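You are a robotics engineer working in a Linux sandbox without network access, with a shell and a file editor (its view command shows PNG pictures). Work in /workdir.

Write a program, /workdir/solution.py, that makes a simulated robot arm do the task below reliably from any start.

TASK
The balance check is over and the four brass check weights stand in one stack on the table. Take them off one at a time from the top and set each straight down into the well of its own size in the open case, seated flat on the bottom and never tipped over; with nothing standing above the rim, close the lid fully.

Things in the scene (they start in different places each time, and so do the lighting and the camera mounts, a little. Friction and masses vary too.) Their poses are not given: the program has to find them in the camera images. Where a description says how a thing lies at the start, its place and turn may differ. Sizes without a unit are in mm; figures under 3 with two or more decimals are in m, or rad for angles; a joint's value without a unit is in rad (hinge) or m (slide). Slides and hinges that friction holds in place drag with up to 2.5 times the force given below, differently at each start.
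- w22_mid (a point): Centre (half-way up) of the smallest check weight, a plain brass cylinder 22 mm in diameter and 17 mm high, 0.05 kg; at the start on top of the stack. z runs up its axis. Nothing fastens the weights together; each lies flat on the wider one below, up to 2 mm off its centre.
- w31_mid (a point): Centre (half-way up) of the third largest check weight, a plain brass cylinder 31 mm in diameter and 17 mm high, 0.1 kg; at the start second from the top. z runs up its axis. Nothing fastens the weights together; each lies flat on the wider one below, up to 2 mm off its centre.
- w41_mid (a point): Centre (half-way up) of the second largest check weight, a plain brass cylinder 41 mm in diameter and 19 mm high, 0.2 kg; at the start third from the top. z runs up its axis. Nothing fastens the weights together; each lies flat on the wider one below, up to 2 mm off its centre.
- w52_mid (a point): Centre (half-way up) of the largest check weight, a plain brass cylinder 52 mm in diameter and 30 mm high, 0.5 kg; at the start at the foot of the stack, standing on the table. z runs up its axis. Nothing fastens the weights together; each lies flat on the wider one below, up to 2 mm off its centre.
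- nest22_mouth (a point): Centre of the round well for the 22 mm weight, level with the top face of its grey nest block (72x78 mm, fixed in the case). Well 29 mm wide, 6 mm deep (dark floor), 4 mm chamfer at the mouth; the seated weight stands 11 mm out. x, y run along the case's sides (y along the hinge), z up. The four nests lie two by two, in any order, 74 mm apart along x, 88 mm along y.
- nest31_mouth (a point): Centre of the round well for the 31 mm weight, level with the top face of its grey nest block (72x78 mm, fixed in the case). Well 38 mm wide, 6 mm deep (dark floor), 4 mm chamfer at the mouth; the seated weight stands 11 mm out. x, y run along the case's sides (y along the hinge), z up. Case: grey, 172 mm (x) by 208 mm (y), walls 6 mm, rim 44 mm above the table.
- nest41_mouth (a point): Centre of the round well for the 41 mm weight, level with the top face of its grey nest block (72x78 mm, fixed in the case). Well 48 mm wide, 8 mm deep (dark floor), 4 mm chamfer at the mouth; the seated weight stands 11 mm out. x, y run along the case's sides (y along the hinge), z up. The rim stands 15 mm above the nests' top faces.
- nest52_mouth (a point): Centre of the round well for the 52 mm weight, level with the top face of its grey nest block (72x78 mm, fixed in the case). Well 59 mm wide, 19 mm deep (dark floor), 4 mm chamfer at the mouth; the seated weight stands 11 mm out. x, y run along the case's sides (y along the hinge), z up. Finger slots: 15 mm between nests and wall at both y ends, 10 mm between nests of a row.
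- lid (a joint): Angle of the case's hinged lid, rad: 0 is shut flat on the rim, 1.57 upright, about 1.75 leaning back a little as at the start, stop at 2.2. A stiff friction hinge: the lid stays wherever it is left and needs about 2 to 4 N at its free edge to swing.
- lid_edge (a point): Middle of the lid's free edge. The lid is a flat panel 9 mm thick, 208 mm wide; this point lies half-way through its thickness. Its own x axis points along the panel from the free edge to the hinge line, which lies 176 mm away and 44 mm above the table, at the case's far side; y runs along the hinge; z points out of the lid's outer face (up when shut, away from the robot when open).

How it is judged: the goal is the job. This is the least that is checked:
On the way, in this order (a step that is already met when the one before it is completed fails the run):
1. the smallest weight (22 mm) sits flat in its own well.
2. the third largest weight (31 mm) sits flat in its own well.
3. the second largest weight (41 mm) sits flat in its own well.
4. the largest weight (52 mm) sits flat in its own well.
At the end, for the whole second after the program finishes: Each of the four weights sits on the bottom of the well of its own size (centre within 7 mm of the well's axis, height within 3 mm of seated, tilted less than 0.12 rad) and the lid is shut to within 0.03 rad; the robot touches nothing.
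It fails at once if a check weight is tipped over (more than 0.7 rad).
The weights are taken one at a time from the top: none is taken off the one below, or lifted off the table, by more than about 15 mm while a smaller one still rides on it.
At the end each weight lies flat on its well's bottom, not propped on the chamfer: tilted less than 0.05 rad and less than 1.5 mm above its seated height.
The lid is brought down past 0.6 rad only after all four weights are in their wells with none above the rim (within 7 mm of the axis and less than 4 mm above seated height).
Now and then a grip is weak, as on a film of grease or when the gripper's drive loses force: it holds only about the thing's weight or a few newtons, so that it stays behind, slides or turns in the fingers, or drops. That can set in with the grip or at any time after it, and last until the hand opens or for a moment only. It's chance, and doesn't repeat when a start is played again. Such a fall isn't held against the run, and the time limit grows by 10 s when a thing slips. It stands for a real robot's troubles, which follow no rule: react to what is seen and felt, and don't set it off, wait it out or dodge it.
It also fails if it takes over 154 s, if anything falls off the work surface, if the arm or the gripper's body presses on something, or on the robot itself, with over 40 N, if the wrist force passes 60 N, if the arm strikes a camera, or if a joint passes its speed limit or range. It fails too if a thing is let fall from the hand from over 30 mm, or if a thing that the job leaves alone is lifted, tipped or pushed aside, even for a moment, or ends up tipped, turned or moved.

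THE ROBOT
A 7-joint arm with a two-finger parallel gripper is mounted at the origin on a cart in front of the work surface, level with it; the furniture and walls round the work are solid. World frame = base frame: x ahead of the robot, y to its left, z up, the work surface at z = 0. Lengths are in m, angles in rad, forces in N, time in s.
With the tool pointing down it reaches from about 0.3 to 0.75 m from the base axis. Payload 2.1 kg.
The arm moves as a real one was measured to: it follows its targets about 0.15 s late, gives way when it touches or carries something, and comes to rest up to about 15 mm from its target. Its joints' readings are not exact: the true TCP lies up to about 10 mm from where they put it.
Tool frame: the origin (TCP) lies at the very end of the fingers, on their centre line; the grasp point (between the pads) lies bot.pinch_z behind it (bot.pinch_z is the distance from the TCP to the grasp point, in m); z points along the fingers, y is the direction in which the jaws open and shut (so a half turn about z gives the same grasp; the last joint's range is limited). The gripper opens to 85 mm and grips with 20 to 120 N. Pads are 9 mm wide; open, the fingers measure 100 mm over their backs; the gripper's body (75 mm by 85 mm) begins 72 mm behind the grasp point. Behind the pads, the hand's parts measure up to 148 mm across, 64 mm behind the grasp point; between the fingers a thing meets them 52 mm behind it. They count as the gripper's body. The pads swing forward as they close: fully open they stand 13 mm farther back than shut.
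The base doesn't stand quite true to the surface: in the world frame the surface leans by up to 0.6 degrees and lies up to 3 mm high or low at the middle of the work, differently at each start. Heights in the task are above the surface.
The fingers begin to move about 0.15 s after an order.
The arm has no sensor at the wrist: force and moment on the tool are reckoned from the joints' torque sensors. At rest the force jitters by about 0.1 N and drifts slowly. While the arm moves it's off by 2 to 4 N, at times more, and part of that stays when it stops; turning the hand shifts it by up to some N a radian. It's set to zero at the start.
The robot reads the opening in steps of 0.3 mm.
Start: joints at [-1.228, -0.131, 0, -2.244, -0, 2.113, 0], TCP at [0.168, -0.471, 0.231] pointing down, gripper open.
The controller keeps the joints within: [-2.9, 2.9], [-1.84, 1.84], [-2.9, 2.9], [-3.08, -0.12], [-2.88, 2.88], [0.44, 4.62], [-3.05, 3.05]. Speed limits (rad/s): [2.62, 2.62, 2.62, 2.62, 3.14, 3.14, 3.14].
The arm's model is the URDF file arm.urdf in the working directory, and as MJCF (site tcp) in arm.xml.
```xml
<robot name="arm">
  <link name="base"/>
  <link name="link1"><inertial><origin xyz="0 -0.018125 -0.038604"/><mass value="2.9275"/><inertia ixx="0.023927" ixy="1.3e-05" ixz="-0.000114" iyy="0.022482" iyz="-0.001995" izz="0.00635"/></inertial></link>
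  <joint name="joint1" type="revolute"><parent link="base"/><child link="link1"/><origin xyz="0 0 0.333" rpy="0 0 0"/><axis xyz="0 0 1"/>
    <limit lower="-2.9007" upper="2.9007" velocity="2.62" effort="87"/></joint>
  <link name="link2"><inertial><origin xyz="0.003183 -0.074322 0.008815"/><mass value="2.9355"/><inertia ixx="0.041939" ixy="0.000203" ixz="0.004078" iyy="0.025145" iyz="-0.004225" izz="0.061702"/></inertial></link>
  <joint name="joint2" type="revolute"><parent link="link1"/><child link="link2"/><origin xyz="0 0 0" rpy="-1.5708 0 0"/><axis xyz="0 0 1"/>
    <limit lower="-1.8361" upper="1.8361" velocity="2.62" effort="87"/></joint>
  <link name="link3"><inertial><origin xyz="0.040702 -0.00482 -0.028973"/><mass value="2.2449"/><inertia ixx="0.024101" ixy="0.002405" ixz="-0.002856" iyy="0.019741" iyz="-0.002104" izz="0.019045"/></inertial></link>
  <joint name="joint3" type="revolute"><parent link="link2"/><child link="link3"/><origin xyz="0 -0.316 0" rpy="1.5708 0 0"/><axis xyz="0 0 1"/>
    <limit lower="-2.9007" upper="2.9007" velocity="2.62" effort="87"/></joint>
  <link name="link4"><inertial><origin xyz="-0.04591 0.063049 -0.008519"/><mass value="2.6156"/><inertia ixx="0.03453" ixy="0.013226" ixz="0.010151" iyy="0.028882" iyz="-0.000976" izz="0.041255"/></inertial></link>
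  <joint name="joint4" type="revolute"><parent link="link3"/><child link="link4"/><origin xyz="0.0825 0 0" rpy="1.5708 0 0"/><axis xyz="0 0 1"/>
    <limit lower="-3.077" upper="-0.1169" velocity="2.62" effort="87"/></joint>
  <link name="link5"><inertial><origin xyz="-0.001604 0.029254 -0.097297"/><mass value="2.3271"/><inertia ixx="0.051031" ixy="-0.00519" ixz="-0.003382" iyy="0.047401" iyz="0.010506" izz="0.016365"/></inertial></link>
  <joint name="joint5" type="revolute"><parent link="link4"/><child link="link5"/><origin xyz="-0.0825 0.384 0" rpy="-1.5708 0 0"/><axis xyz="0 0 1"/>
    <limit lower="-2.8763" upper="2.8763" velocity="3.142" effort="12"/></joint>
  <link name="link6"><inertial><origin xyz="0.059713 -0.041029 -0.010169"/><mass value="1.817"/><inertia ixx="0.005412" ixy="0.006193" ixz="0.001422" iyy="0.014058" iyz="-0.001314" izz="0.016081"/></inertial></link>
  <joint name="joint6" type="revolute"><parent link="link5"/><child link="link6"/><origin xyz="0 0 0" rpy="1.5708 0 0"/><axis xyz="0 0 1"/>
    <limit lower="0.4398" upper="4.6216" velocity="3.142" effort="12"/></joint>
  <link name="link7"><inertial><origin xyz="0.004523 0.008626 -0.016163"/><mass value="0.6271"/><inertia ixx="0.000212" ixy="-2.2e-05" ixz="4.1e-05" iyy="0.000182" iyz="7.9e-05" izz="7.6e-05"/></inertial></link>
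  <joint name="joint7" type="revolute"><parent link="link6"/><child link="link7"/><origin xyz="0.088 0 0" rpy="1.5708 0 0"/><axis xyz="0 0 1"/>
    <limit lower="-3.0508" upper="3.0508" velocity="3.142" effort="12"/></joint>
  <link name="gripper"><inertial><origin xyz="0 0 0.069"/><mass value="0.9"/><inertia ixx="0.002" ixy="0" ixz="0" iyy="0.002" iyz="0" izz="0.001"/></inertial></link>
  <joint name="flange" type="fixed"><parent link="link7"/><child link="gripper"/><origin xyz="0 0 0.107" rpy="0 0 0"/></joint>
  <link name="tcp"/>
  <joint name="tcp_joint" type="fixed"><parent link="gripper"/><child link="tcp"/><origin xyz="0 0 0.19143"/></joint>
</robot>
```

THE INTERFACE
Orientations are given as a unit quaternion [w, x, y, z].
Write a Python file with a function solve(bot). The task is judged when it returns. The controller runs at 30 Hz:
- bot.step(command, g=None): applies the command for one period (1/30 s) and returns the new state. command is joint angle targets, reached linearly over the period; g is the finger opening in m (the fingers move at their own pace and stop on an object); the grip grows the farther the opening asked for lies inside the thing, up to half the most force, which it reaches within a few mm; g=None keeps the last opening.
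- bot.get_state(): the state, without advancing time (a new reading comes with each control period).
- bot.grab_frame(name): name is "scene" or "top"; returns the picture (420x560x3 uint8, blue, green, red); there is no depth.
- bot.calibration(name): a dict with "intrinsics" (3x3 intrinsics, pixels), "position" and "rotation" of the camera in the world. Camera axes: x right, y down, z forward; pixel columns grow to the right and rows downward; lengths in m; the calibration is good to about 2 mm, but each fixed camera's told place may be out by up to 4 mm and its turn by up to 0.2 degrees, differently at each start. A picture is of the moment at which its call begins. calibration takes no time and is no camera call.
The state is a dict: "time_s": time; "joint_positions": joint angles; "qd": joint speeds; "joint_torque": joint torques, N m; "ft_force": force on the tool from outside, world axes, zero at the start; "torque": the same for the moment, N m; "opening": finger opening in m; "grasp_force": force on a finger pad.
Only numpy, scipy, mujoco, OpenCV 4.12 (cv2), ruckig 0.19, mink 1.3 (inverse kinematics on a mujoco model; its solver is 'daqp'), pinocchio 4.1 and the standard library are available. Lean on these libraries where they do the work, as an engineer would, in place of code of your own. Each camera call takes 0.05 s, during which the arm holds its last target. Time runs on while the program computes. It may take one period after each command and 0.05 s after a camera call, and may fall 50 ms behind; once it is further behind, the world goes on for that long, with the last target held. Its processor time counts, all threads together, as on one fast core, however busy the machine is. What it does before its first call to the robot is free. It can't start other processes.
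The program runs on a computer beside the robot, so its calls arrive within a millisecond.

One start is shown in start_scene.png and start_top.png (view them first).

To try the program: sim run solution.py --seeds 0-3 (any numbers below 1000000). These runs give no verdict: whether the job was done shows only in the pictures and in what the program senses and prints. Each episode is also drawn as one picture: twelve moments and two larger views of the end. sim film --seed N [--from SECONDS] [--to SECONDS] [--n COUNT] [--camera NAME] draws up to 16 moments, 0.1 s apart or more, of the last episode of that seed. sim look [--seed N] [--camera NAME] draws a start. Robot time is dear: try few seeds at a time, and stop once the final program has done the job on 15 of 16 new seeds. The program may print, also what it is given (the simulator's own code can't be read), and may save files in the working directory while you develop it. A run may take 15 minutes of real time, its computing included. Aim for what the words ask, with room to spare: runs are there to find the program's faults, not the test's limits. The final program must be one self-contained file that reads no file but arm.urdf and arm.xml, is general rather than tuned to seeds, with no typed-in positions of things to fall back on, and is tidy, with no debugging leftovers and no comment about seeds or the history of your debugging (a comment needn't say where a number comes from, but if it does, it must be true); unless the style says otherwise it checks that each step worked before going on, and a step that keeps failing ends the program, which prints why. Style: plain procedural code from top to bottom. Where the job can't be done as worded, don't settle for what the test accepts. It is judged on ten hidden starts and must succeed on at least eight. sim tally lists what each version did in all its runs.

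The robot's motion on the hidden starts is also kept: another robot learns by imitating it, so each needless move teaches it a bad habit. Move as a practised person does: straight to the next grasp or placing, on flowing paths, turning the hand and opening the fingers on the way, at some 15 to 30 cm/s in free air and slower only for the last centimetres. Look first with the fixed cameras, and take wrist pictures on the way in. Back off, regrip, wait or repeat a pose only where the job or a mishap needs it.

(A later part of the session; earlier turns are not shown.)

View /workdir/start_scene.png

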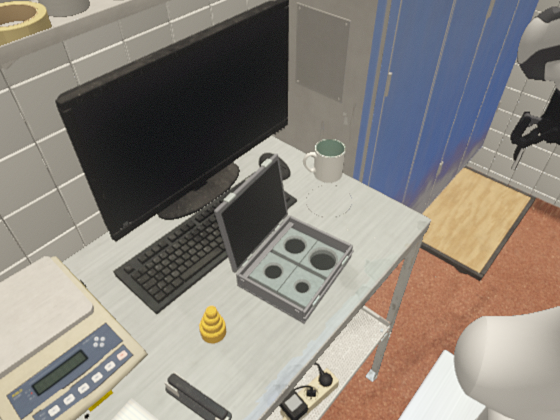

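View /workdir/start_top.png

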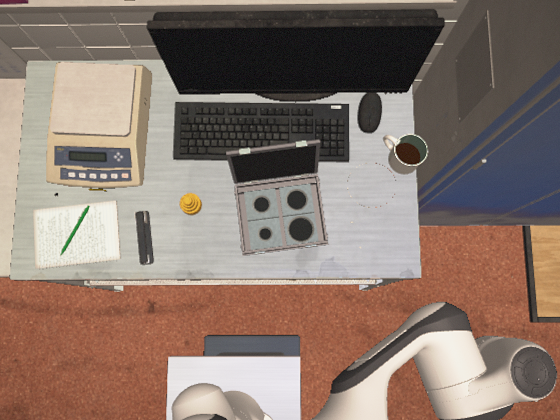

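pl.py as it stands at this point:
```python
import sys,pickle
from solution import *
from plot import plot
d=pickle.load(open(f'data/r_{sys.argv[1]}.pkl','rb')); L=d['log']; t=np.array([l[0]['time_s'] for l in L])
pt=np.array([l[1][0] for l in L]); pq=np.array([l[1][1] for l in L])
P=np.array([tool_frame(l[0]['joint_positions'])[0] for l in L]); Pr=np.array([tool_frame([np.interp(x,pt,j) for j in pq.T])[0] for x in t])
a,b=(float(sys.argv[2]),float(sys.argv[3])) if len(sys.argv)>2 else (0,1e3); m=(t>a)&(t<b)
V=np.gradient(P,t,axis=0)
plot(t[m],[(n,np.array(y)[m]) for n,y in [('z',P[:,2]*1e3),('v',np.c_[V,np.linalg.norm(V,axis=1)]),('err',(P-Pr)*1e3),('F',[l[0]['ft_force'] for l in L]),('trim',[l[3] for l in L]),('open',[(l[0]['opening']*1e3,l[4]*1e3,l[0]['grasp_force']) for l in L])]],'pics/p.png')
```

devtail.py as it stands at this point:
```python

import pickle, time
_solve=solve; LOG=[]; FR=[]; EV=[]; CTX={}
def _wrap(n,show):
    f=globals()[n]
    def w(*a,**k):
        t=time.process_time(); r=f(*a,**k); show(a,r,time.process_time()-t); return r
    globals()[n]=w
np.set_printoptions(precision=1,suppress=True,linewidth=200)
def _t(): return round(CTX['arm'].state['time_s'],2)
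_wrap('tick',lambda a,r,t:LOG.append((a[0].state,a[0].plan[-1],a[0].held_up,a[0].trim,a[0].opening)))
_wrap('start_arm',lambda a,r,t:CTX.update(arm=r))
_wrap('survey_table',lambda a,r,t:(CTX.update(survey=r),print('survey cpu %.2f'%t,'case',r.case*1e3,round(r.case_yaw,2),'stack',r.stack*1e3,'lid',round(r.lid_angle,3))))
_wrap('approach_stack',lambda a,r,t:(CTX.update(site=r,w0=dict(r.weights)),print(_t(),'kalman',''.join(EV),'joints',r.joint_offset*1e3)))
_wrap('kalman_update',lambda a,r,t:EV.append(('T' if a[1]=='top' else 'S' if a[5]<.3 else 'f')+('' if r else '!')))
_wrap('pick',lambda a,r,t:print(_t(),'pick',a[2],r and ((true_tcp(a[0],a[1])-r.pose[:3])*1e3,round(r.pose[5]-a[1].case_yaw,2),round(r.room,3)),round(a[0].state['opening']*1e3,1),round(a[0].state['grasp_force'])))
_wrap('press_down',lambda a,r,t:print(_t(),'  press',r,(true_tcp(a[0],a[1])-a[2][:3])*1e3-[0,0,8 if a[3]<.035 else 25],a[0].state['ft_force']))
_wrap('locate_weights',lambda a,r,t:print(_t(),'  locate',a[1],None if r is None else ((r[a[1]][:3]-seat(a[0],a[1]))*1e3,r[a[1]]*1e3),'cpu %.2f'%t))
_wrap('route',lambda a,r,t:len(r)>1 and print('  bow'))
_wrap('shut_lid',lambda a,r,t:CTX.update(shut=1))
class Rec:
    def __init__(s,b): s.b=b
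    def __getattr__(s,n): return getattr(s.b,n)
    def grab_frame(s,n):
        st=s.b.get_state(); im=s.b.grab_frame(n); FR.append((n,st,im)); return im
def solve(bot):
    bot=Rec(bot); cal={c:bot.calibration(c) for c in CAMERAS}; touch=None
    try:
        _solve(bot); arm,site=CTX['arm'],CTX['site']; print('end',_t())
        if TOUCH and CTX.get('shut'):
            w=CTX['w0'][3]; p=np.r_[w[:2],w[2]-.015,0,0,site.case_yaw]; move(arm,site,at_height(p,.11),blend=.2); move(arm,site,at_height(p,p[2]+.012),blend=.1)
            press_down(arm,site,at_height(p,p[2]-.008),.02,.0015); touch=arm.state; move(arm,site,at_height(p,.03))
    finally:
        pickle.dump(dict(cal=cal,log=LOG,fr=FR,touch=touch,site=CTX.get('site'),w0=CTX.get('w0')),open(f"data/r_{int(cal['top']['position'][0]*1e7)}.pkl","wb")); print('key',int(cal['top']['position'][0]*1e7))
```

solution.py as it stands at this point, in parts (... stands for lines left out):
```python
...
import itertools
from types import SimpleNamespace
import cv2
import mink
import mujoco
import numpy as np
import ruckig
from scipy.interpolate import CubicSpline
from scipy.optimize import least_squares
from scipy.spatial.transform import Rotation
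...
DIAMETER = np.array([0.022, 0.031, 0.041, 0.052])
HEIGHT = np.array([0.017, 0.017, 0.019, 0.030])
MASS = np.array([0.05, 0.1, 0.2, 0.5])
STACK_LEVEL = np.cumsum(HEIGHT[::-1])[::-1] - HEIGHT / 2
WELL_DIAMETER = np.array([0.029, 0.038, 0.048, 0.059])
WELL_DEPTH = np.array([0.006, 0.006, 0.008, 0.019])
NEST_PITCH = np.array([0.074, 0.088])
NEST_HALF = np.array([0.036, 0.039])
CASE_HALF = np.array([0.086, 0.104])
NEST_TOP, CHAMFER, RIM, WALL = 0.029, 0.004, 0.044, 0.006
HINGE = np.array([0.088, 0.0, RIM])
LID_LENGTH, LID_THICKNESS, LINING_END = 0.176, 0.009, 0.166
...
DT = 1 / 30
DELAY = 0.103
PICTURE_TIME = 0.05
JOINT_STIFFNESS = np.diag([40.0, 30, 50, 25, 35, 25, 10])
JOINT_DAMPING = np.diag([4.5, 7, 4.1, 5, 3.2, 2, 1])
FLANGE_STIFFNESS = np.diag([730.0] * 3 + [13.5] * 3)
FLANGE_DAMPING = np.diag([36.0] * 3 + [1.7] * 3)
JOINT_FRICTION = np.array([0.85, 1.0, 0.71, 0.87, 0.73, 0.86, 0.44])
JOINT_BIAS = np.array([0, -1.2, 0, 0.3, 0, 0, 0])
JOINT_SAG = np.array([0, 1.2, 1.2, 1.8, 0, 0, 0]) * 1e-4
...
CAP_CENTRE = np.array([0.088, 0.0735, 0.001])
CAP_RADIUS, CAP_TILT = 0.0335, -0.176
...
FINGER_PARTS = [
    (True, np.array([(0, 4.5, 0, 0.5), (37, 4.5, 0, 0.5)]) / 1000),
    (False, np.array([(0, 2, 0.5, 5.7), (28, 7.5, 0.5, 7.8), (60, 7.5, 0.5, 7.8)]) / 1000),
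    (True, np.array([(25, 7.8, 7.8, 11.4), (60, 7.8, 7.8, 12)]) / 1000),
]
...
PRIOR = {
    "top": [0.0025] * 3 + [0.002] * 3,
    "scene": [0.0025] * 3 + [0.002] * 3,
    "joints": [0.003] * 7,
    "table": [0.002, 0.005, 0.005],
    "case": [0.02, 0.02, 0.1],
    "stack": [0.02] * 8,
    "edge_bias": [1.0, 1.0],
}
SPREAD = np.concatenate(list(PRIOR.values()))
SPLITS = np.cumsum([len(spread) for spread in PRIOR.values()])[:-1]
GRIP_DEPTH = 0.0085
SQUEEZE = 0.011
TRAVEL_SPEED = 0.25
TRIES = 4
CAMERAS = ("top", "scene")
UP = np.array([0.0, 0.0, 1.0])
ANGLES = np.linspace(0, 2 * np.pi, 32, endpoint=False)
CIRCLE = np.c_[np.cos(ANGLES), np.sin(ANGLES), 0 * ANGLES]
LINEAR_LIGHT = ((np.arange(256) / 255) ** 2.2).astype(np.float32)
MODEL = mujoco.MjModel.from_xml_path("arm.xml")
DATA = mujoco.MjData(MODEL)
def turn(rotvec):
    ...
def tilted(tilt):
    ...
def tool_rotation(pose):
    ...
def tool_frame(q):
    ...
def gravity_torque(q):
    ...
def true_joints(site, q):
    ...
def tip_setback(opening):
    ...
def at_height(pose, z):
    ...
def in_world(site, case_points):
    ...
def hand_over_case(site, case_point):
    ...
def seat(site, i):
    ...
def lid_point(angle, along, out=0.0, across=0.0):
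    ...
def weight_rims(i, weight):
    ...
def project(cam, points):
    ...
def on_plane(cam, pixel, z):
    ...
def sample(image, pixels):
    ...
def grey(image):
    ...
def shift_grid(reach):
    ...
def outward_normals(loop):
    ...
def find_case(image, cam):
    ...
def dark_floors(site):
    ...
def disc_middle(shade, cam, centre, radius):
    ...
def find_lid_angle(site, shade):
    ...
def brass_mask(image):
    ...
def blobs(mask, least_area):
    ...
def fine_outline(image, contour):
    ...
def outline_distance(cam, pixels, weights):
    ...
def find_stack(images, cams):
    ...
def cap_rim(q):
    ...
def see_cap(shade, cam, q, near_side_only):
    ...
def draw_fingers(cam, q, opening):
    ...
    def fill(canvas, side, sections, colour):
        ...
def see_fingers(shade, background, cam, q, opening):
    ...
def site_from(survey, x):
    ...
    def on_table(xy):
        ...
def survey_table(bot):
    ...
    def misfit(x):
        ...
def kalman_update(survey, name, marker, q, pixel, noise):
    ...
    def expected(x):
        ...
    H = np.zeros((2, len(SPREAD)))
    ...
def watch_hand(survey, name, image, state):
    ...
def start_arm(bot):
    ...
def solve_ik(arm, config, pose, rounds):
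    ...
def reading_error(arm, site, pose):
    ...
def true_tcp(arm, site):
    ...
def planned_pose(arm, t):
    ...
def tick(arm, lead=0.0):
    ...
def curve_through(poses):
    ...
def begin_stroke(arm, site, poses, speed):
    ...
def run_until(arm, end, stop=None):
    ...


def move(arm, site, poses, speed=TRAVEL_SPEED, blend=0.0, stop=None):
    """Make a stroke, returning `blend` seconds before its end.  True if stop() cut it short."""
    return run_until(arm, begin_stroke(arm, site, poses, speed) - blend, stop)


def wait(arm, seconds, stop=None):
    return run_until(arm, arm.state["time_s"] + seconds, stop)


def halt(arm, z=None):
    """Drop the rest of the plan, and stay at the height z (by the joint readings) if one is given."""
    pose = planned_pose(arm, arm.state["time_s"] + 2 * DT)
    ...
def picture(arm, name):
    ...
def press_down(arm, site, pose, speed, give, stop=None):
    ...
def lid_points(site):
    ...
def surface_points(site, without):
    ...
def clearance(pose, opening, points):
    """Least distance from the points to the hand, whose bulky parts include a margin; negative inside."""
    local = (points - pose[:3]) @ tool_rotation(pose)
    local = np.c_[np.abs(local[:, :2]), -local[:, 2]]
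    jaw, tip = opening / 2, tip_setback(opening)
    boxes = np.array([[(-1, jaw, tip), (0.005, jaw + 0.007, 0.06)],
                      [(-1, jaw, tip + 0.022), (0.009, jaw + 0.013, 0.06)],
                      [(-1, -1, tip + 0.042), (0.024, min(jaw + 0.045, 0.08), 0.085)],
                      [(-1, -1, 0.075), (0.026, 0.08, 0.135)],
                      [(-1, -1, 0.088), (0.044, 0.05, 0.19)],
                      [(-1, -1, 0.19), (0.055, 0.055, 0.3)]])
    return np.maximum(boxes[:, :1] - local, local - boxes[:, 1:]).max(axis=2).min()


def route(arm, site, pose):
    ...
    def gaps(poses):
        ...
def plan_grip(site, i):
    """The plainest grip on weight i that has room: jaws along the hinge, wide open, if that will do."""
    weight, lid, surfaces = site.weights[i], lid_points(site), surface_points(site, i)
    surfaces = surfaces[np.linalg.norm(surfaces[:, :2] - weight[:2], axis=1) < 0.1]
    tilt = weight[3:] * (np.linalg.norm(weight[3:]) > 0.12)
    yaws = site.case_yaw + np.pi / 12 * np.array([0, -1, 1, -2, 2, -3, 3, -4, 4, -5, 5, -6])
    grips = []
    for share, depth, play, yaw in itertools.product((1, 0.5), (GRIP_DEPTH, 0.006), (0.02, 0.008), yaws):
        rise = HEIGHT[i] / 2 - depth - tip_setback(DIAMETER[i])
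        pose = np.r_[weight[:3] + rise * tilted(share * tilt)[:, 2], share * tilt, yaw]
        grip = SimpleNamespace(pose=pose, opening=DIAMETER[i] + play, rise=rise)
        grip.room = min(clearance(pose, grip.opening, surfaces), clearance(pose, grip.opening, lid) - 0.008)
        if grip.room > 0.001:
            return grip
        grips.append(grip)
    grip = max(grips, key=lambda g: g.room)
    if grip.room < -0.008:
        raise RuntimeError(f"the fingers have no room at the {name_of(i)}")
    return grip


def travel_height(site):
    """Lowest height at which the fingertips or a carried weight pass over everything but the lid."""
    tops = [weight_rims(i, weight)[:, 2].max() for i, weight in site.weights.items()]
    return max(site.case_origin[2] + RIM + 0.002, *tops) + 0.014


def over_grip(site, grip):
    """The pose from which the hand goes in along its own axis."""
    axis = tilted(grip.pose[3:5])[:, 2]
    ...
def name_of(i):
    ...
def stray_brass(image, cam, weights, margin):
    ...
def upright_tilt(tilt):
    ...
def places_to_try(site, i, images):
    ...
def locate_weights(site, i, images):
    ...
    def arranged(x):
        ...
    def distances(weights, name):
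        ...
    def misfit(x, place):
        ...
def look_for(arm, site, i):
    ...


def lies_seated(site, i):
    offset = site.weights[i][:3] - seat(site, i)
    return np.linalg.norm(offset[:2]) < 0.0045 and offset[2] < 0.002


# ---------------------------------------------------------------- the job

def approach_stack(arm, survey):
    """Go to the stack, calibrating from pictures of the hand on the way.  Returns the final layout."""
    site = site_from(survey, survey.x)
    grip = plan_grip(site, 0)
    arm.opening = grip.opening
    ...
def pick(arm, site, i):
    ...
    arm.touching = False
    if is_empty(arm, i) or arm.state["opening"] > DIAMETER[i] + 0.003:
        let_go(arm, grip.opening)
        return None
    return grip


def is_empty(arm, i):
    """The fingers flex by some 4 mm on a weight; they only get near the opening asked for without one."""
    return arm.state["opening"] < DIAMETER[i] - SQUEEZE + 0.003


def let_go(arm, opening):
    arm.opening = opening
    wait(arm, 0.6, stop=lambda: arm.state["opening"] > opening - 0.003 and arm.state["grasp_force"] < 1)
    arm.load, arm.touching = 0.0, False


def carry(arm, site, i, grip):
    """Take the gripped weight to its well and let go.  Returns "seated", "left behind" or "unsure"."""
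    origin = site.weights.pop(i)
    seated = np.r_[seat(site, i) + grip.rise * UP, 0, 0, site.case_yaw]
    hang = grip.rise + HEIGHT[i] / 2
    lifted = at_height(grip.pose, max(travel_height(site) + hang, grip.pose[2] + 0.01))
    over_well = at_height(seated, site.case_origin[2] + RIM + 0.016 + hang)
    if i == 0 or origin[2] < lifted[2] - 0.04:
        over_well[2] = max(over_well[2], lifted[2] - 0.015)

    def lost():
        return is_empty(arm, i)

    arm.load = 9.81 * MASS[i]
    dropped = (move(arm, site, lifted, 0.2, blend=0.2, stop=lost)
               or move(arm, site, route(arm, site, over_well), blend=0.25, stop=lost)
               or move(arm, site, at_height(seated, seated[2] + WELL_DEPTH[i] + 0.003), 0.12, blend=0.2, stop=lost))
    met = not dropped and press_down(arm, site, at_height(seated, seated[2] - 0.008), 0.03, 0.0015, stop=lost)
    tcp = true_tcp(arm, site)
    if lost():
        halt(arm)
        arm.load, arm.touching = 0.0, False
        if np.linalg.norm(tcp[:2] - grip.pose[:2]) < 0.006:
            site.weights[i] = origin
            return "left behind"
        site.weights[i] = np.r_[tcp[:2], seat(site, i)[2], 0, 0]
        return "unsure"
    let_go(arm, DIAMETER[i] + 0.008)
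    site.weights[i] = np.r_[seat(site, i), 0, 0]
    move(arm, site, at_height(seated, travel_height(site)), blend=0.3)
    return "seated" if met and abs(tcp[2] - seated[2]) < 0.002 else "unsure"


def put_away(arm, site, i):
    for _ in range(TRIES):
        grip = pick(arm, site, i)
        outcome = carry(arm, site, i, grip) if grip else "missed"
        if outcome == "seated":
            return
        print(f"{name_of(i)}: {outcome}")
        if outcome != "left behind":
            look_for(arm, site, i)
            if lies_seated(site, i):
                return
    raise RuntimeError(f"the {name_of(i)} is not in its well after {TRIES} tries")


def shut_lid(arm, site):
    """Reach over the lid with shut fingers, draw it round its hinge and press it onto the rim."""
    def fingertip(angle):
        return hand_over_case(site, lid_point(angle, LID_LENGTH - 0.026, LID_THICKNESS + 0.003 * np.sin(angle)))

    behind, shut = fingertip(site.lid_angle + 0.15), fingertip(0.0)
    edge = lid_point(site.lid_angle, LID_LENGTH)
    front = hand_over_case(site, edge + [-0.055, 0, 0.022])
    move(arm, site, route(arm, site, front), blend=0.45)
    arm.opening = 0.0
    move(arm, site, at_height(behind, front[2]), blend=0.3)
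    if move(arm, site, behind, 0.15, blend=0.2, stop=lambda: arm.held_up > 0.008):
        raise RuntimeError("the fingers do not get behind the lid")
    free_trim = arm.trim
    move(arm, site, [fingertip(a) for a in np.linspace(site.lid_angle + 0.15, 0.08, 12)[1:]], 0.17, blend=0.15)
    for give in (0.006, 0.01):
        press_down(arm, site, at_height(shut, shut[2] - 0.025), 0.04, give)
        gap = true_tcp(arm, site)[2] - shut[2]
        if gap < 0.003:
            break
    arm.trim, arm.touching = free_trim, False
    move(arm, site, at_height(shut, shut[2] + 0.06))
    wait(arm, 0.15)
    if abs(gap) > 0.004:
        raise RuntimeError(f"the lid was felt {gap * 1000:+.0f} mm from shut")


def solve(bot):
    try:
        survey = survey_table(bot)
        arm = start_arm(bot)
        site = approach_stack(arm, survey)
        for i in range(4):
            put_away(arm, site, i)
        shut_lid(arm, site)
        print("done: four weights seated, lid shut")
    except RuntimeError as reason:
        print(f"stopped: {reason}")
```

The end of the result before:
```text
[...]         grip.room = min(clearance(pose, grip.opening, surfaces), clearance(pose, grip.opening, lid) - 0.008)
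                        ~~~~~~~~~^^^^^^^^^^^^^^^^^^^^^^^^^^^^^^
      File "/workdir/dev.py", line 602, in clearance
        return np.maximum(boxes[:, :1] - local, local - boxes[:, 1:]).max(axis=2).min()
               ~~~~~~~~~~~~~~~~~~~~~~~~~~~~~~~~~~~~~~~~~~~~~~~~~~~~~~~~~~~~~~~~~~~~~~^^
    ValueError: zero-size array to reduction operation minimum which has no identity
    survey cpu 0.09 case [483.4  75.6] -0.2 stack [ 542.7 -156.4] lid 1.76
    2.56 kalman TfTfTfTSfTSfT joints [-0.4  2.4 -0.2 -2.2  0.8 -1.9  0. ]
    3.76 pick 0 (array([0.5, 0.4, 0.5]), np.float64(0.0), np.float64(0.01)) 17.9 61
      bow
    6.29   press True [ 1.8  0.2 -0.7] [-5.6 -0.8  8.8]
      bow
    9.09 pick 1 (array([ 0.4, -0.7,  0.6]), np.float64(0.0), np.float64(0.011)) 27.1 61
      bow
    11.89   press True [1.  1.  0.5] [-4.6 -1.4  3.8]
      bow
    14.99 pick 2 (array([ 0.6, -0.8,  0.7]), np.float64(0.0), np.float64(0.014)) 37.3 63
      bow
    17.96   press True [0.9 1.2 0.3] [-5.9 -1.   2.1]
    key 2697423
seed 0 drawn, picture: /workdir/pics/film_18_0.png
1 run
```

```bash
cd /workdir; sed -i 's/\.max(axis=2)\.min()$/.max(axis=2).min(initial=1.0)/' solution.py; sed -i "s/round(r.pose\[5\]-a\[1\].case_yaw,2),round(r.room,3)/round(float(r.pose[5]-a[1].case_yaw),2),round(float(r.room),3)/" devtail.py; ./mk 1; sim run dev.py --seeds 0-1
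```

```text
seed 0: ran (35.63 s, 0.11 s of it while the program computed)
  peaks (forces smoothed over 0.04 s; joint_speed as a share of its limit): {'wrist_N': 21.37, 'joint_speed': 0.32}
  printed:
    survey cpu 0.09 case [483.4  75.6] -0.2 stack [ 542.7 -156.4] lid 1.76
    2.56 kalman TfTfTfTSfTSfT joints [-0.4  2.4 -0.2 -2.2  0.8 -1.9  0. ]
    3.76 pick 0 (array([0.5, 0.4, 0.5]), 0.0, 0.01) 17.9 61
      bow
    6.29   press True [ 1.8  0.2 -0.6] [-5.  -0.8  7.7]
      bow
    9.12 pick 1 (array([ 0.4, -0.7,  0.6]), 0.0, 0.011) 27.1 61
      bow
    11.96   press True [ 1.5  1.1 -0.5] [-3.2 -1.   3.4]
      bow
    15.09 pick 2 (array([ 0.5, -0.8,  0.7]), 0.0, 0.014) 37.3 63
      bow
    18.06   press True [0.9 1.1 0.3] [-4.9 -1.   3.4]
      bow
    21.36 pick 3 (array([ 0.6, -0.8,  1. ]), 0.0, 0.024) 48.2 66
      bow
    24.49   press True [1.2 0.8 0.8] [-5.7 -2.1  1.3]
    29.69   press True [-1.4  0.   1.9] [-7.6 -1.4 16.1]
    done: four weights seated, lid shut
    end 30.66
    33.69   press True [ 0.  -0.5  1.7] [-7.3  0.4  8.6]
    key 2697423
seed 1: ran (36.54 s, 0.11 s of it while the program computed)
  peaks (forces smoothed over 0.04 s; joint_speed as a share of its limit): {'wrist_N': 18.02, 'joint_speed': 0.33}
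  printed:
    survey cpu 0.09 case [ 487.6 -268.6] 0.18 stack [564.7 -32.3] lid 1.775
    3.11 kalman TfTfTfTSfTSfTSfTSf joints [ 1.2  2.2  0.7 -2.2  1.2  0.4 -0. ]
    4.31 pick 0 (array([0.5, 0.8, 0.4]), 0.0, 0.01) 17.5 63
      bow
    7.14   press True [ 0.6 -1.1  0.1] [1.7 4.4 5.3]
      bow
    10.34 pick 1 (array([0.6, 0.4, 0.6]), 0.0, 0.011) 26.8 62
      bow
    12.84   press True [ 0.8 -0.7  1.3] [-0.8  5.6  6.4]
      bow
    15.68 pick 2 (array([0.7, 0.3, 0.7]), 0.0, 0.014) 37.0 62
      bow
    18.71   press True [ 0.5 -1.3  0.9] [0.6 4.2 3.8]
      bow
    22.01 pick 3 (array([0.8, 0.3, 1.1]), 0.0, 0.028) 47.9 65
      bow
    25.14   press True [ 0.7 -1.1  1.2] [1.6 5.  0.6]
    30.41   press True [-1.4  0.5  0.4] [-0.8  7.3 13.8]
    done: four weights seated, lid shut
    end 31.41
    34.61   press True [ 0.2  0.4 -0.5] [-0.9  3.6  7.3]
    key 2836818
seed 0 drawn, picture: /workdir/pics/film_20_0.png
seed 1 drawn, picture: /workdir/pics/film_20_1.png
2 run
```

View /workdir/pics/film_20_0.png

```bash
cd /workdir; python pl.py 2836818 0 32; sim film --seed 1 --from 25 --to 31 --n 16
```

View /workdir/pics/p.png

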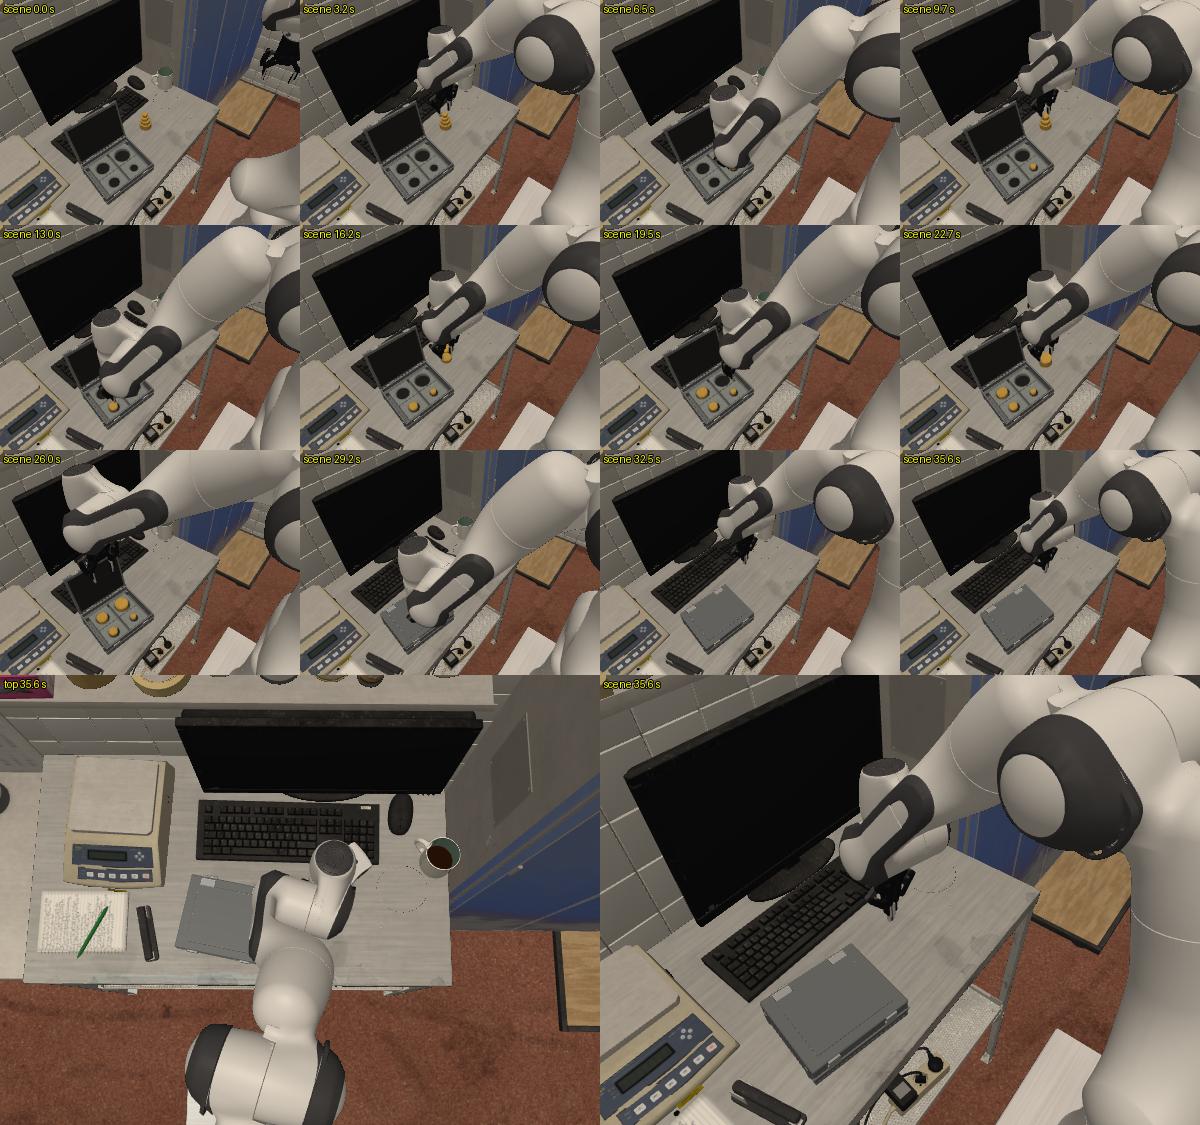

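```text
picture: /workdir/pics/part_1_1.png
```

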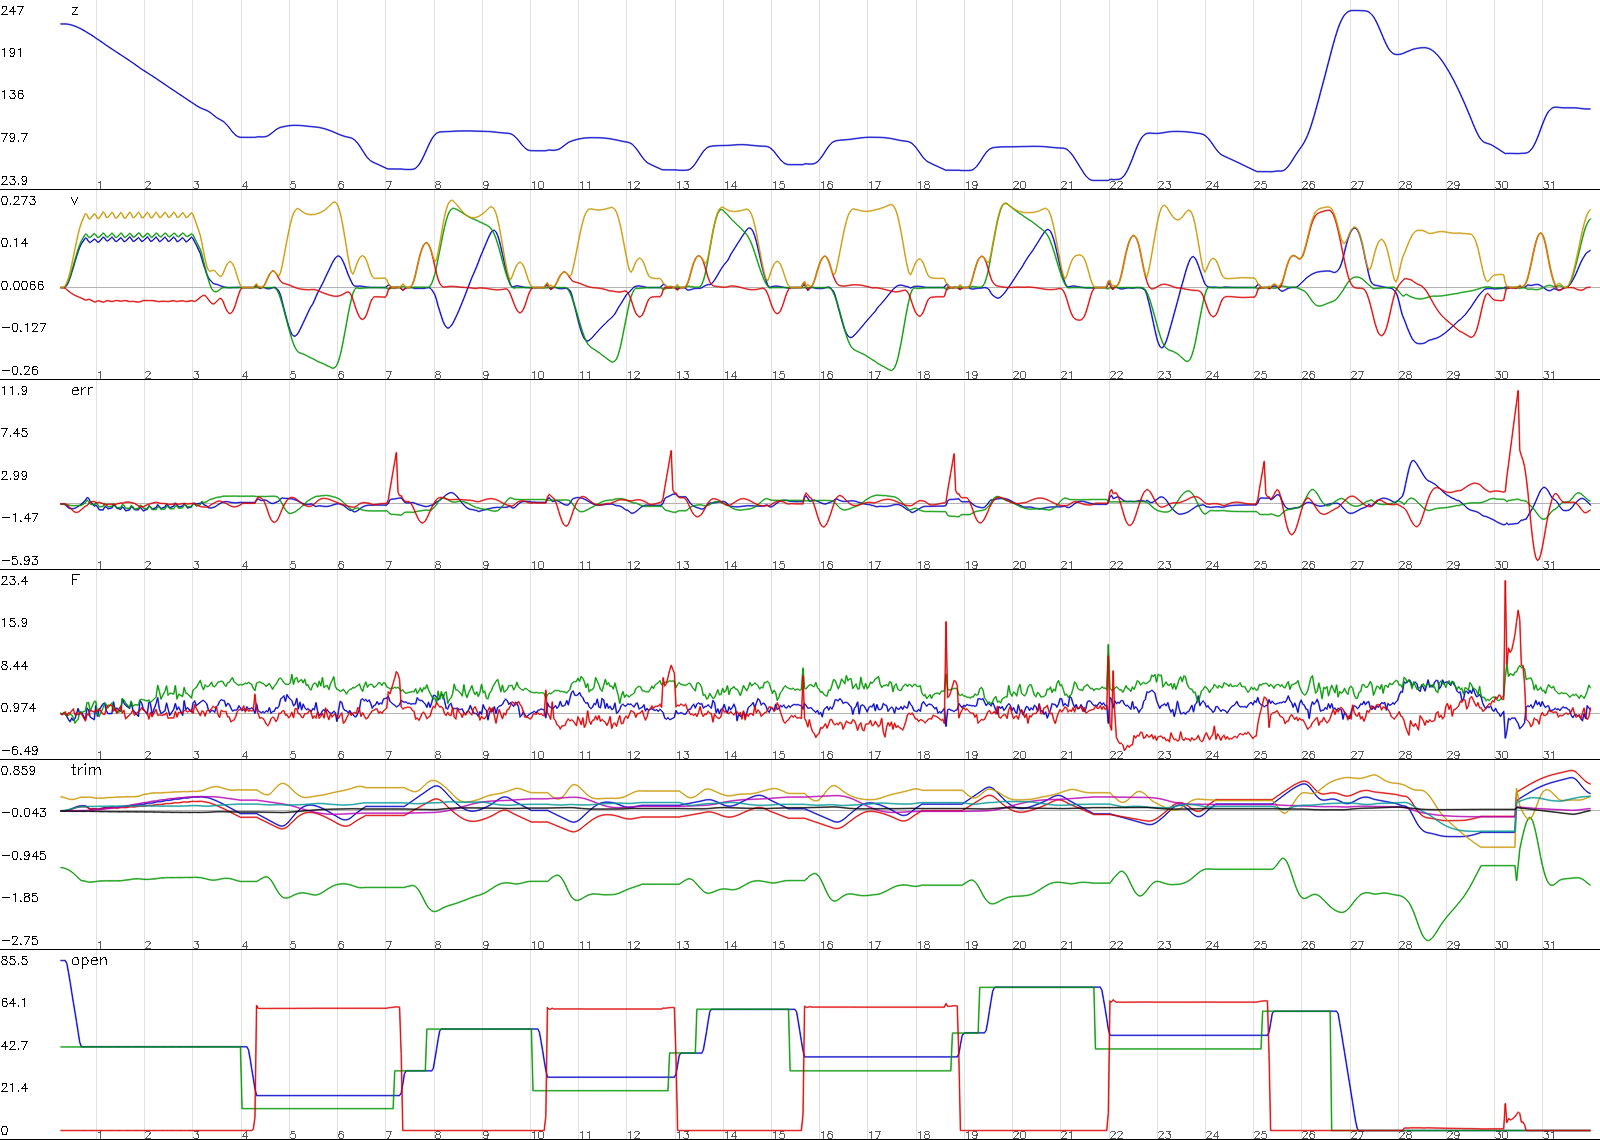

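```bash
cd /workdir; python - <<'E'
s=open('solution.py').read()
a=s.index('def pick('); 
s=s[:a]+'''def is_empty(arm, i):
    """The fingers flex by some 4 mm on a weight; they only get near the opening asked for without one."""
    return arm.state["opening"] < DIAMETER[i] - SQUEEZE + 0.003


def let_go(arm, opening):
    arm.opening = opening
    wait(arm, 0.6, stop=lambda: arm.state["opening"] > opening - 0.003 and arm.state["grasp_force"] < 1)
    arm.load, arm.touching = 0.0, False


def pick(arm, site, i, grip):
    """Grip weight i where it is believed to lie.  Returns "held", "weak grip" or "missed"."""
    arm.opening = grip.opening
    if np.linalg.norm(true_tcp(arm, site)[:2] - grip.pose[:2]) > 0.003:
        move(arm, site, route(arm, site, over_grip(site, grip)), blend=0.2)
    wait(arm, 0.6, until=lambda: arm.state["opening"] > grip.opening - 0.003)
    if move(arm, site, grip.pose, 0.1, stop=lambda: arm.held_up > 0.005):
        halt(arm)
        return "missed"
    arm.opening, arm.touching = DIAMETER[i] - SQUEEZE, True
    firm = wait(arm, 0.7, until=lambda: arm.state["grasp_force"] > 30)
    arm.touching = False
    between = not is_empty(arm, i) and arm.state["opening"] < DIAMETER[i] + 0.003
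    if firm and between:
        return "held"
    let_go(arm, grip.opening)
    return "weak grip" if between else "missed"


def carry(arm, site, i, grip):
    """Take the gripped weight to its well.  Returns "seated", "left behind", "dropped" or "not felt seated"."""
    def lost():
        return is_empty(arm, i)

    origin = site.weights.pop(i)
    rise = (true_tcp(arm, site) - origin[:3]) @ tilted(grip.pose[3:5])[:, 2]
    hang = rise + HEIGHT[i] / 2
    seated = np.r_[seat(site, i) + rise * UP, 0, 0, site.case_yaw]
    lifted = at_height(grip.pose, max(travel_height(site) + hang, grip.pose[2] + 0.018))
    over_well = at_height(seated, travel_height(site, leaving=origin) + hang)
    arm.load = 9.81 * MASS[i]
    dropped = (move(arm, site, lifted, 0.2, blend=0.2, stop=lost)
               or move(arm, site, route(arm, site, over_well), blend=0.25, stop=lost)
               or move(arm, site, at_height(seated, seated[2] + WELL_DEPTH[i] + 0.003), 0.12, blend=0.2, stop=lost))
    met = not dropped and press_down(arm, site, at_height(seated, seated[2] - 0.008), 0.03, 0.0015, stop=lost)
    tcp = true_tcp(arm, site)
    if lost():
        halt(arm)
        arm.load, arm.touching = 0.0, False
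        stayed = np.linalg.norm(tcp[:2] - grip.pose[:2]) < 0.005
        site.weights[i] = origin if stayed else np.r_[tcp[:2], seat(site, i)[2], 0, 0]
        return "left behind" if stayed else "dropped"
    let_go(arm, DIAMETER[i] + 0.008)
    site.weights[i] = np.r_[seat(site, i), 0, 0]
    move(arm, site, at_height(seated, travel_height(site)), blend=0.3)
    return "seated" if met and abs(tcp[2] - seated[2]) < 0.002 else "not felt seated"


def put_away(arm, site, i):
    for _ in range(TRIES):
        grip = plan_grip(site, i)
        outcome = pick(arm, site, i, grip)
        if outcome == "held":
            outcome = carry(arm, site, i, grip)
        if outcome == "seated":
            return
        print(f"{name_of(i)}: {outcome}")
        if outcome not in ("weak grip", "left behind"):
            look_for(arm, site, i)
            if lies_seated(site, i):
                return
    raise RuntimeError(f"the {name_of(i)} is not in its well after {TRIES} tries")


def over_lid(site, shift):
    """Hand pose a little higher than the lid's free edge, `shift` along the case from it."""
    return hand_over_case(site, lid_point(site.lid_angle, LID_LENGTH) + [shift, 0, 0.022])


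def check_case(arm, site):
    """Rise toward the lid's edge, look at the weights from there and put right any that is out of place."""
    for _ in range(TRIES):
        move(arm, site, route(arm, site, over_lid(site, -0.055)), blend=0.5)
        image, _ = picture(arm, "scene")
        for i in range(4):
            if not looks_seated(site, i, image):
                print(f"{name_of(i)}: not seen seated")
                look_for(arm, site, i)
                if not lies_seated(site, i):
                    put_away(arm, site, i)
                    break
        else:
            return
    raise RuntimeError("the weights cannot be confirmed in their wells")


def shut_lid(arm, site):
    """Reach over the lid with shut fingers, draw it round its hinge and press it onto the rim."""
    def fingertip(angle):
        return hand_over_case(site, lid_point(angle, LID_LENGTH - 0.026, LID_THICKNESS + 0.003 * np.sin(angle)))

    arc = [fingertip(angle) for angle in np.linspace(site.lid_angle + 0.15, 0.08, 12)]
    shut, front = fingertip(0.0), over_lid(site, -0.055)
    arm.opening = 0.0
    if np.linalg.norm(arm.goal[:3] - front[:3]) > 0.03:
        move(arm, site, route(arm, site, front), blend=0.4)
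    move(arm, site, at_height(arc[0], front[2]), blend=0.3)
    if move(arm, site, arc[0], 0.15, blend=0.2, stop=lambda: arm.held_up > 0.008):
        raise RuntimeError("the fingers do not get behind the lid")
    free_trim = arm.trim
    move(arm, site, arc[1:], 0.17, blend=0.15)
    for give in (0.005, 0.01):
        press_down(arm, site, at_height(shut, shut[2] - 0.025), 0.03, give)
        gap = true_tcp(arm, site)[2] - shut[2]
        if gap < 0.003:
            break
    arm.trim, arm.touching = free_trim, False
    move(arm, site, at_height(shut, shut[2] + 0.06))
    wait(arm, 0.15)
    if abs(gap) > 0.0045:
        raise RuntimeError(f"the lid was felt {gap * 1000:+.0f} mm from shut")


def solve(bot):
    try:
        survey = survey_table(bot)
        arm = start_arm(bot)
        site = approach_stack(arm, survey)
        for i in range(4):
            put_away(arm, site, i)
        check_case(arm, site)
        shut_lid(arm, site)
        print("done: four weights seated, lid shut")
    except RuntimeError as reason:
        print(f"stopped: {reason}")
'''
s=s.replace('wait(arm, 0.6, stop=','wait(arm, 0.6, until=')
s=s.replace('''def wait(arm, seconds, stop=None):
    return run_until(arm, arm.state["time_s"] + seconds, stop)''','''def wait(arm, seconds, until=None):
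    """Let the plan run on for at most that long.  True as soon as until() holds."""
    return (until is not None and until()) or run_until(arm, arm.state["time_s"] + seconds, until)''')
s=s.replace('''def travel_height(site):
    """Lowest height at which the fingertips or a carried weight pass over everything but the lid."""
    tops = [weight_rims(i, weight)[:, 2].max() for i, weight in site.weights.items()]
    return max(site.case_origin[2] + RIM + 0.002, *tops) + 0.014''','''def travel_height(site, leaving=None):
    """Height at which fingertips or a carried weight clear all but the lid and the stack being left."""
    tops = [weight_rims(i, weight)[:, 2].max() for i, weight in site.weights.items()
            if leaving is None or np.linalg.norm(weight[:2] - leaving[:2]) > 0.015]
    return max([site.case_origin[2] + RIM + 0.002, *tops]) + 0.014''')
s=s.replace('''# ---------------------------------------------------------------- the job''','''def looks_seated(site, i, image):
    """Whether the scene picture shows brass at well i that keeps within the well's play."""
    cam, seated = site.cams["scene"], np.r_[seat(site, i), 0, 0]
    top = project(cam, seated[:3] + UP * HEIGHT[i] / 2)
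    metres_per_pixel = cam.axes[:, 2] @ (seated[:3] - cam.position) / cam.K[0, 0]
    for blob in blobs(brass_mask(image), 12):
        if cv2.pointPolygonTest(blob, tuple(top), False) > 0:
            beyond = outline_distance(cam, fine_outline(image, blob), {i: seated}) - site.edge_bias["scene"]
            return np.percentile(beyond, 92) * metres_per_pixel < 0.0045
    return False


# ---------------------------------------------------------------- the job''').replace("return np.linalg.norm(offset[:2]) < 0.0045 and offset[2] < 0.002\n\n\ndef","return np.linalg.norm(offset[:2]) < 0.0045 and offset[2] < 0.002\n\n\ndef")
s=s.replace("TRIES = 4","TRIES = 5").replace("rise = HEIGHT[i] / 2 - depth - tip_setback(DIAMETER[i])","rise = HEIGHT[i] / 2 - depth - tip_setback(DIAMETER[i])").replace(", rise=rise)",")")
open('solution.py','w').write(s)
s=open('devtail.py').read()
a=s.index("_wrap('pick'"); b=s.index("_wrap('press_down")
s=s[:a]+"""_wrap('pick',lambda a,r,t:print(_t(),'pick',a[2],r,(true_tcp(a[0],a[1])-a[3].pose[:3])*1e3,round(float(a[3].pose[5]-a[1].case_yaw),2),round(float(a[3].room),3),round(a[0].state['opening']*1e3,1),round(a[0].state['grasp_force']),end=' |'))
def _seat(a,r,t):
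    site,i,im=a; cam=site.cams['scene']; w=np.r_[seat(site,i),0,0]; top=project(cam,w[:3]+UP*HEIGHT[i]/2)
    for b in blobs(brass_mask(im),12):
        if cv2.pointPolygonTest(b,tuple(top),False)>0:
            o=fine_outline(im,b); o=o[o[:,1]<top[1]+2]; x=least_squares(lambda x:outline_distance(cam,o,{i:w+np.r_[x,0,0,0]*1e-3})-site.edge_bias['scene'],[0.1,0.1],max_nfev=4).x; print('seat',i,bool(r),x,end=' |')
_wrap('looks_seated',_seat)
"""+s[b:]
s=s.replace("_wrap('route',lambda a,r,t:len(r)>1 and print('  bow'))","_wrap('route',lambda a,r,t:len(r)>1 and print('bow',end=' '))")
open('devtail.py','w').write(s)
E
./mk 1; sim run dev.py --seeds 2-7
```

```text
seed 2: ran (34.04 s, 0.11 s of it while the program computed)
  peaks (forces smoothed over 0.04 s; joint_speed as a share of its limit): {'wrist_N': 20.29, 'joint_speed': 0.29}
  printed:
    survey cpu 0.10 case [476.6 -55.6] -0.17 stack [ 517.8 -269.1] lid 1.835
    2.19 kalman TfTfTfTSfT joints [ 0.3  0.9  0.9 -2.7  3.1 -0.6  0. ]
    3.39 pick 0 held [0.7 0.7 0.3] 0.0 0.01 17.2 63 |bow 5.69   press True [ 1.2 -0.2  0.6] [-1.8  0.9  6.8]
    bow 8.29 pick 1 held [ 0.2 -0.8  0.6] 0.0 0.011 26.5 63 |10.96   press True [ 1.3 -0.3  0.9] [-0.4 -1.1  4.1]
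    bow 13.89 pick 2 held [ 0.3 -0.9  0.8] 0.0 0.013 36.7 63 |16.46   press True [ 1.4 -0.7  0.6] [-0.8  1.   4.5]
    bow 19.26 pick 3 held [ 0.6 -0.9  1.2] 0.0 0.012 47.9 65 |bow 22.59   press True [1.4 0.3 0.8] [-1.7 -1.5  1.1]
    seat 0 True [0.6 0.9] |seat 1 True [0.8 0.8] |seat 2 True [0.7 0.9] |seat 3 True [0.5 1. ] |28.01   press True [-1.6 -0.1 16.8] [-2.6  2.1 17.9]
    done: four weights seated, lid shut
    end 29.01
    32.08   press True [-0.1 -0.5 -1.1] [-2.5  2.3  2.1]
    key 2536783
seed 3: ran (33.51 s, 0.09 s of it while the program computed)
  peaks (forces smoothed over 0.04 s; joint_speed as a share of its limit): {'wrist_N': 18.24, 'joint_speed': 0.3}
  printed:
    survey cpu 0.08 case [ 476.7 -247.9] 0.03 stack [490.1 -77.2] lid 1.805
    2.69 kalman TfTfTSfTSfTSfTSf joints [ 1.8  2.6  1.7  0.  -0.6 -0.6  0. ]
    3.89 pick 0 held [0.5 0.4 0.5] 0.0 0.01 17.2 62 |6.06   press True [ 1.  -1.  -0.5] [-1.6  0.2  4. ]
    8.56 pick 1 held [ 0.3 -0.2  0.9] 0.0 0.011 26.5 63 |10.76   press True [ 0.8 -0.4 -0.9] [-2.5 -0.3  2.9]
    13.19 pick 2 held [0.7 0.2 0.8] 0.0 0.014 36.7 63 |15.89   press True [ 0.9 -1.1 -1.1] [-0.2 -0.9  3. ]
    18.76 pick 3 held [ 0.5 -0.3  1.1] 0.0 0.018 47.9 66 |21.99   press True [ 0.9 -1.1 -1.3] [-1.6  0.4 -0.8]
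    seat 0 True [0.5 0.8] |seat 1 True [0.7 0.9] |seat 2 True [0.5 1. ] |seat 3 True [0.2 1.1] |27.68   press True [-1.8  0.1 14.6] [-3.6 -0.4 12.7]
    done: four weights seated, lid shut
    end 28.68
    31.54   press True [ 0.1  0.3 -1.3] [-4.5  0.5  7.3]
    key 2572419
seed 4: ran (36.79 s, 0.11 s of it while the program computed)
  peaks (forces smoothed over 0.04 s; joint_speed as a share of its limit): {'wrist_N': 17.71, 'joint_speed': 0.3}
  printed:
    survey cpu 0.09 case [501.7  71.2] -0.17 stack [ 541.7 -227.5] lid 1.78
    2.38 kalman TfTfTfTSfTSf joints [ 0.1  1.5  0.6 -2.9  0.1  0.1 -0. ]
    3.58 pick 0 held [0.7 0.4 0.4] 0.0 0.01 17.9 61 |bow 6.21   press True [1.2 0.1 0.3] [ 2.5 -0.3  4.7]
    bow 9.21 pick 1 held [ 0.3 -0.6  0.5] 0.0 0.011 27.1 61 |bow 12.21   press True [ 1.2  0.7 -0. ] [3.2 0.5 4.3]
    bow 15.44 pick 2 held [ 0.4 -0.6  0.7] 0.0 0.014 37.3 63 |18.34   press True [ 1.5 -0.1  0.6] [ 3.  -1.8  5. ]
    21.44 pick 3 held [ 0.4 -0.7  1. ] 0.0 0.097 48.2 66 |25.21   press True [0.8 0.4 0.3] [2.5 0.  1.2]
    seat 0 True [0.5 0.2] |seat 1 True [0.1 0.6] |seat 2 True [ 0.8 -0.4] |seat 3 True [-0.8 -0.2] |30.62   press True [-1.3 -0.7 19.5] [ 0.1  1.1 12.6]
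    done: four weights seated, lid shut
    end 31.59
    34.86   press True [-0.1 -0.6  1.5] [0.8 0.  3.5]
    key 2816765
seed 5: ran (35.81 s, 0.11 s of it while the program computed)
  peaks (forces smoothed over 0.04 s; joint_speed as a share of its limit): {'wrist_N': 18.62, 'joint_speed': 0.3}
  printed:
    survey cpu 0.09 case [ 465.6 -206.8] -0.09 stack [516.6 -23.5] lid 1.72
    2.92 kalman TfTfTSfTSfTSfTSfT joints [ 1.1  2.7  1.2 -1.2  0.7 -1.   0. ]
    4.12 pick 0 held [0.5 0.8 0.6] 0.0 0.01 17.5 62 |6.36   press True [ 1.  -0.6 -1.1] [-1.5 -1.6  5.4]
    8.89 pick 1 held [0.1 0.2 0.9] 0.0 0.011 26.8 61 |11.19   press True [ 1.1 -0.2 -0.8] [-1.  -1.9  5.4]
    13.69 pick 2 held [0.7 0.4 0.7] 0.0 0.014 37.0 63 |41 mm weight: left behind
    15.46 pick 2 held [0.3 0.2 0.9] 0.0 0.014 37.0 63 |18.23   press True [ 0.7 -1.  -1.9] [-1.9 -2.5  3.8]
    21.19 pick 3 held [ 0.3 -0.   1.2] 0.0 0.02 48.2 66 |24.56   press True [ 1.2 -1.  -1.5] [-2.6 -1.3  1.6]
    seat 0 True [0.4 0.4] |seat 1 True [0.9 0.7] |seat 2 True [0.3 0.5] |seat 3 True [0.5 1. ] |30.01   press True [-1.3  0.5 16.9] [-4.7 -2.1 17.1]
    done: four weights seated, lid shut
    end 31.01
    33.88   press True [0.1 0.5 0.7] [-2.2 -2.3  7.6]
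    key 2462503
seed 6: ran (32.39 s, 0.11 s of it while the program computed)
  peaks (forces smoothed over 0.04 s; joint_speed as a share of its limit): {'wrist_N': 20.39, 'joint_speed': 0.29}
  printed:
    survey cpu 0.09 case [478.4  23.1] -0.05 stack [ 458.1 -142.6] lid 1.85
    2.38 kalman TfTfTSfTSfTSf joints [ 1.5  2.2  1.  -1.   0.7 -1.3 -0. ]
    3.58 pick 0 held [0.6 0.5 0.5] 0.0 0.01 17.9 61 |5.78   press True [ 1.4  0.4 -1. ] [-4.4 -0.5  6.5]
    8.28 pick 1 held [0.4 0.1 0.9] 0.0 0.011 27.1 62 |10.41   press True [ 1.4 -0.1 -0.2] [-5.5 -0.8  5.8]
    12.78 pick 2 held [ 0.7 -0.5  0.7] 0.0 0.014 37.3 63 |15.44   press True [ 0.6  0.4 -0.5] [-5.6 -0.9  9.6]
    18.31 pick 3 held [ 0.6 -0.5  1. ] 0.0 0.014 48.2 66 |21.54   press True [ 0.3  0.6 -1.2] [-7.1 -1.3  5.1]
    seat 0 True [0.4 0.6] |seat 1 True [ 0.9 -0.5] |seat 2 True [ 0.1 -0.2] |seat 3 True [-0.5  0.1] |26.89   press True [-1.4 -0.6 19.6] [-6.7  0.9 18.3]
    done: four weights seated, lid shut
    end 27.86
    30.46   press True [-0.1 -0.5  2.4] [-6.7 -0.  11.5]
    key 2652073
seed 7: ran (18.07 s, 1.0 s of it while the program computed)
  peaks (forces smoothed over 0.04 s; joint_speed as a share of its limit): {'wrist_N': 8.44, 'joint_speed': 0.46}
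  printed:
    survey cpu 0.10 case [ 462.3 -172.4] -0.11 stack [518.6  45.2] lid 1.72
    3.11 kalman TfTSfTSfTSfTSfTSfTSf joints [ 1.2  2.5  0.8 -2.   1.9 -0.7 -0. ]
    4.31 pick 0 held [0.4 1.1 0.4] 0.0 0.01 17.9 61 |6.74   press True [ 1.4 -0.  -0.8] [-1.4  1.5  7.8]
    9.47 pick 1 held [0.5 0.6 0.5] 0.0 0.011 27.1 61 |11.71   press True [ 1.3 -0.5  2.2] [-0.7 -0.5  4.8]
    31 mm weight: not felt seated
    14.71   locate 1 None cpu 0.32
    16.27   locate 1 None cpu 0.38
    stopped: the 31 mm weight is not to be seen
    end 16.27
    key 2662362
seed 2 drawn, picture: /workdir/pics/film_26_2.png
seed 3 drawn, picture: /workdir/pics/film_26_3.png
seed 4 drawn, picture: /workdir/pics/film_26_4.png
seed 5 drawn, picture: /workdir/pics/film_26_5.png
seed 6 drawn, picture: /workdir/pics/film_26_6.png
seed 7 drawn, picture: /workdir/pics/film_26_7.png
6 run
```

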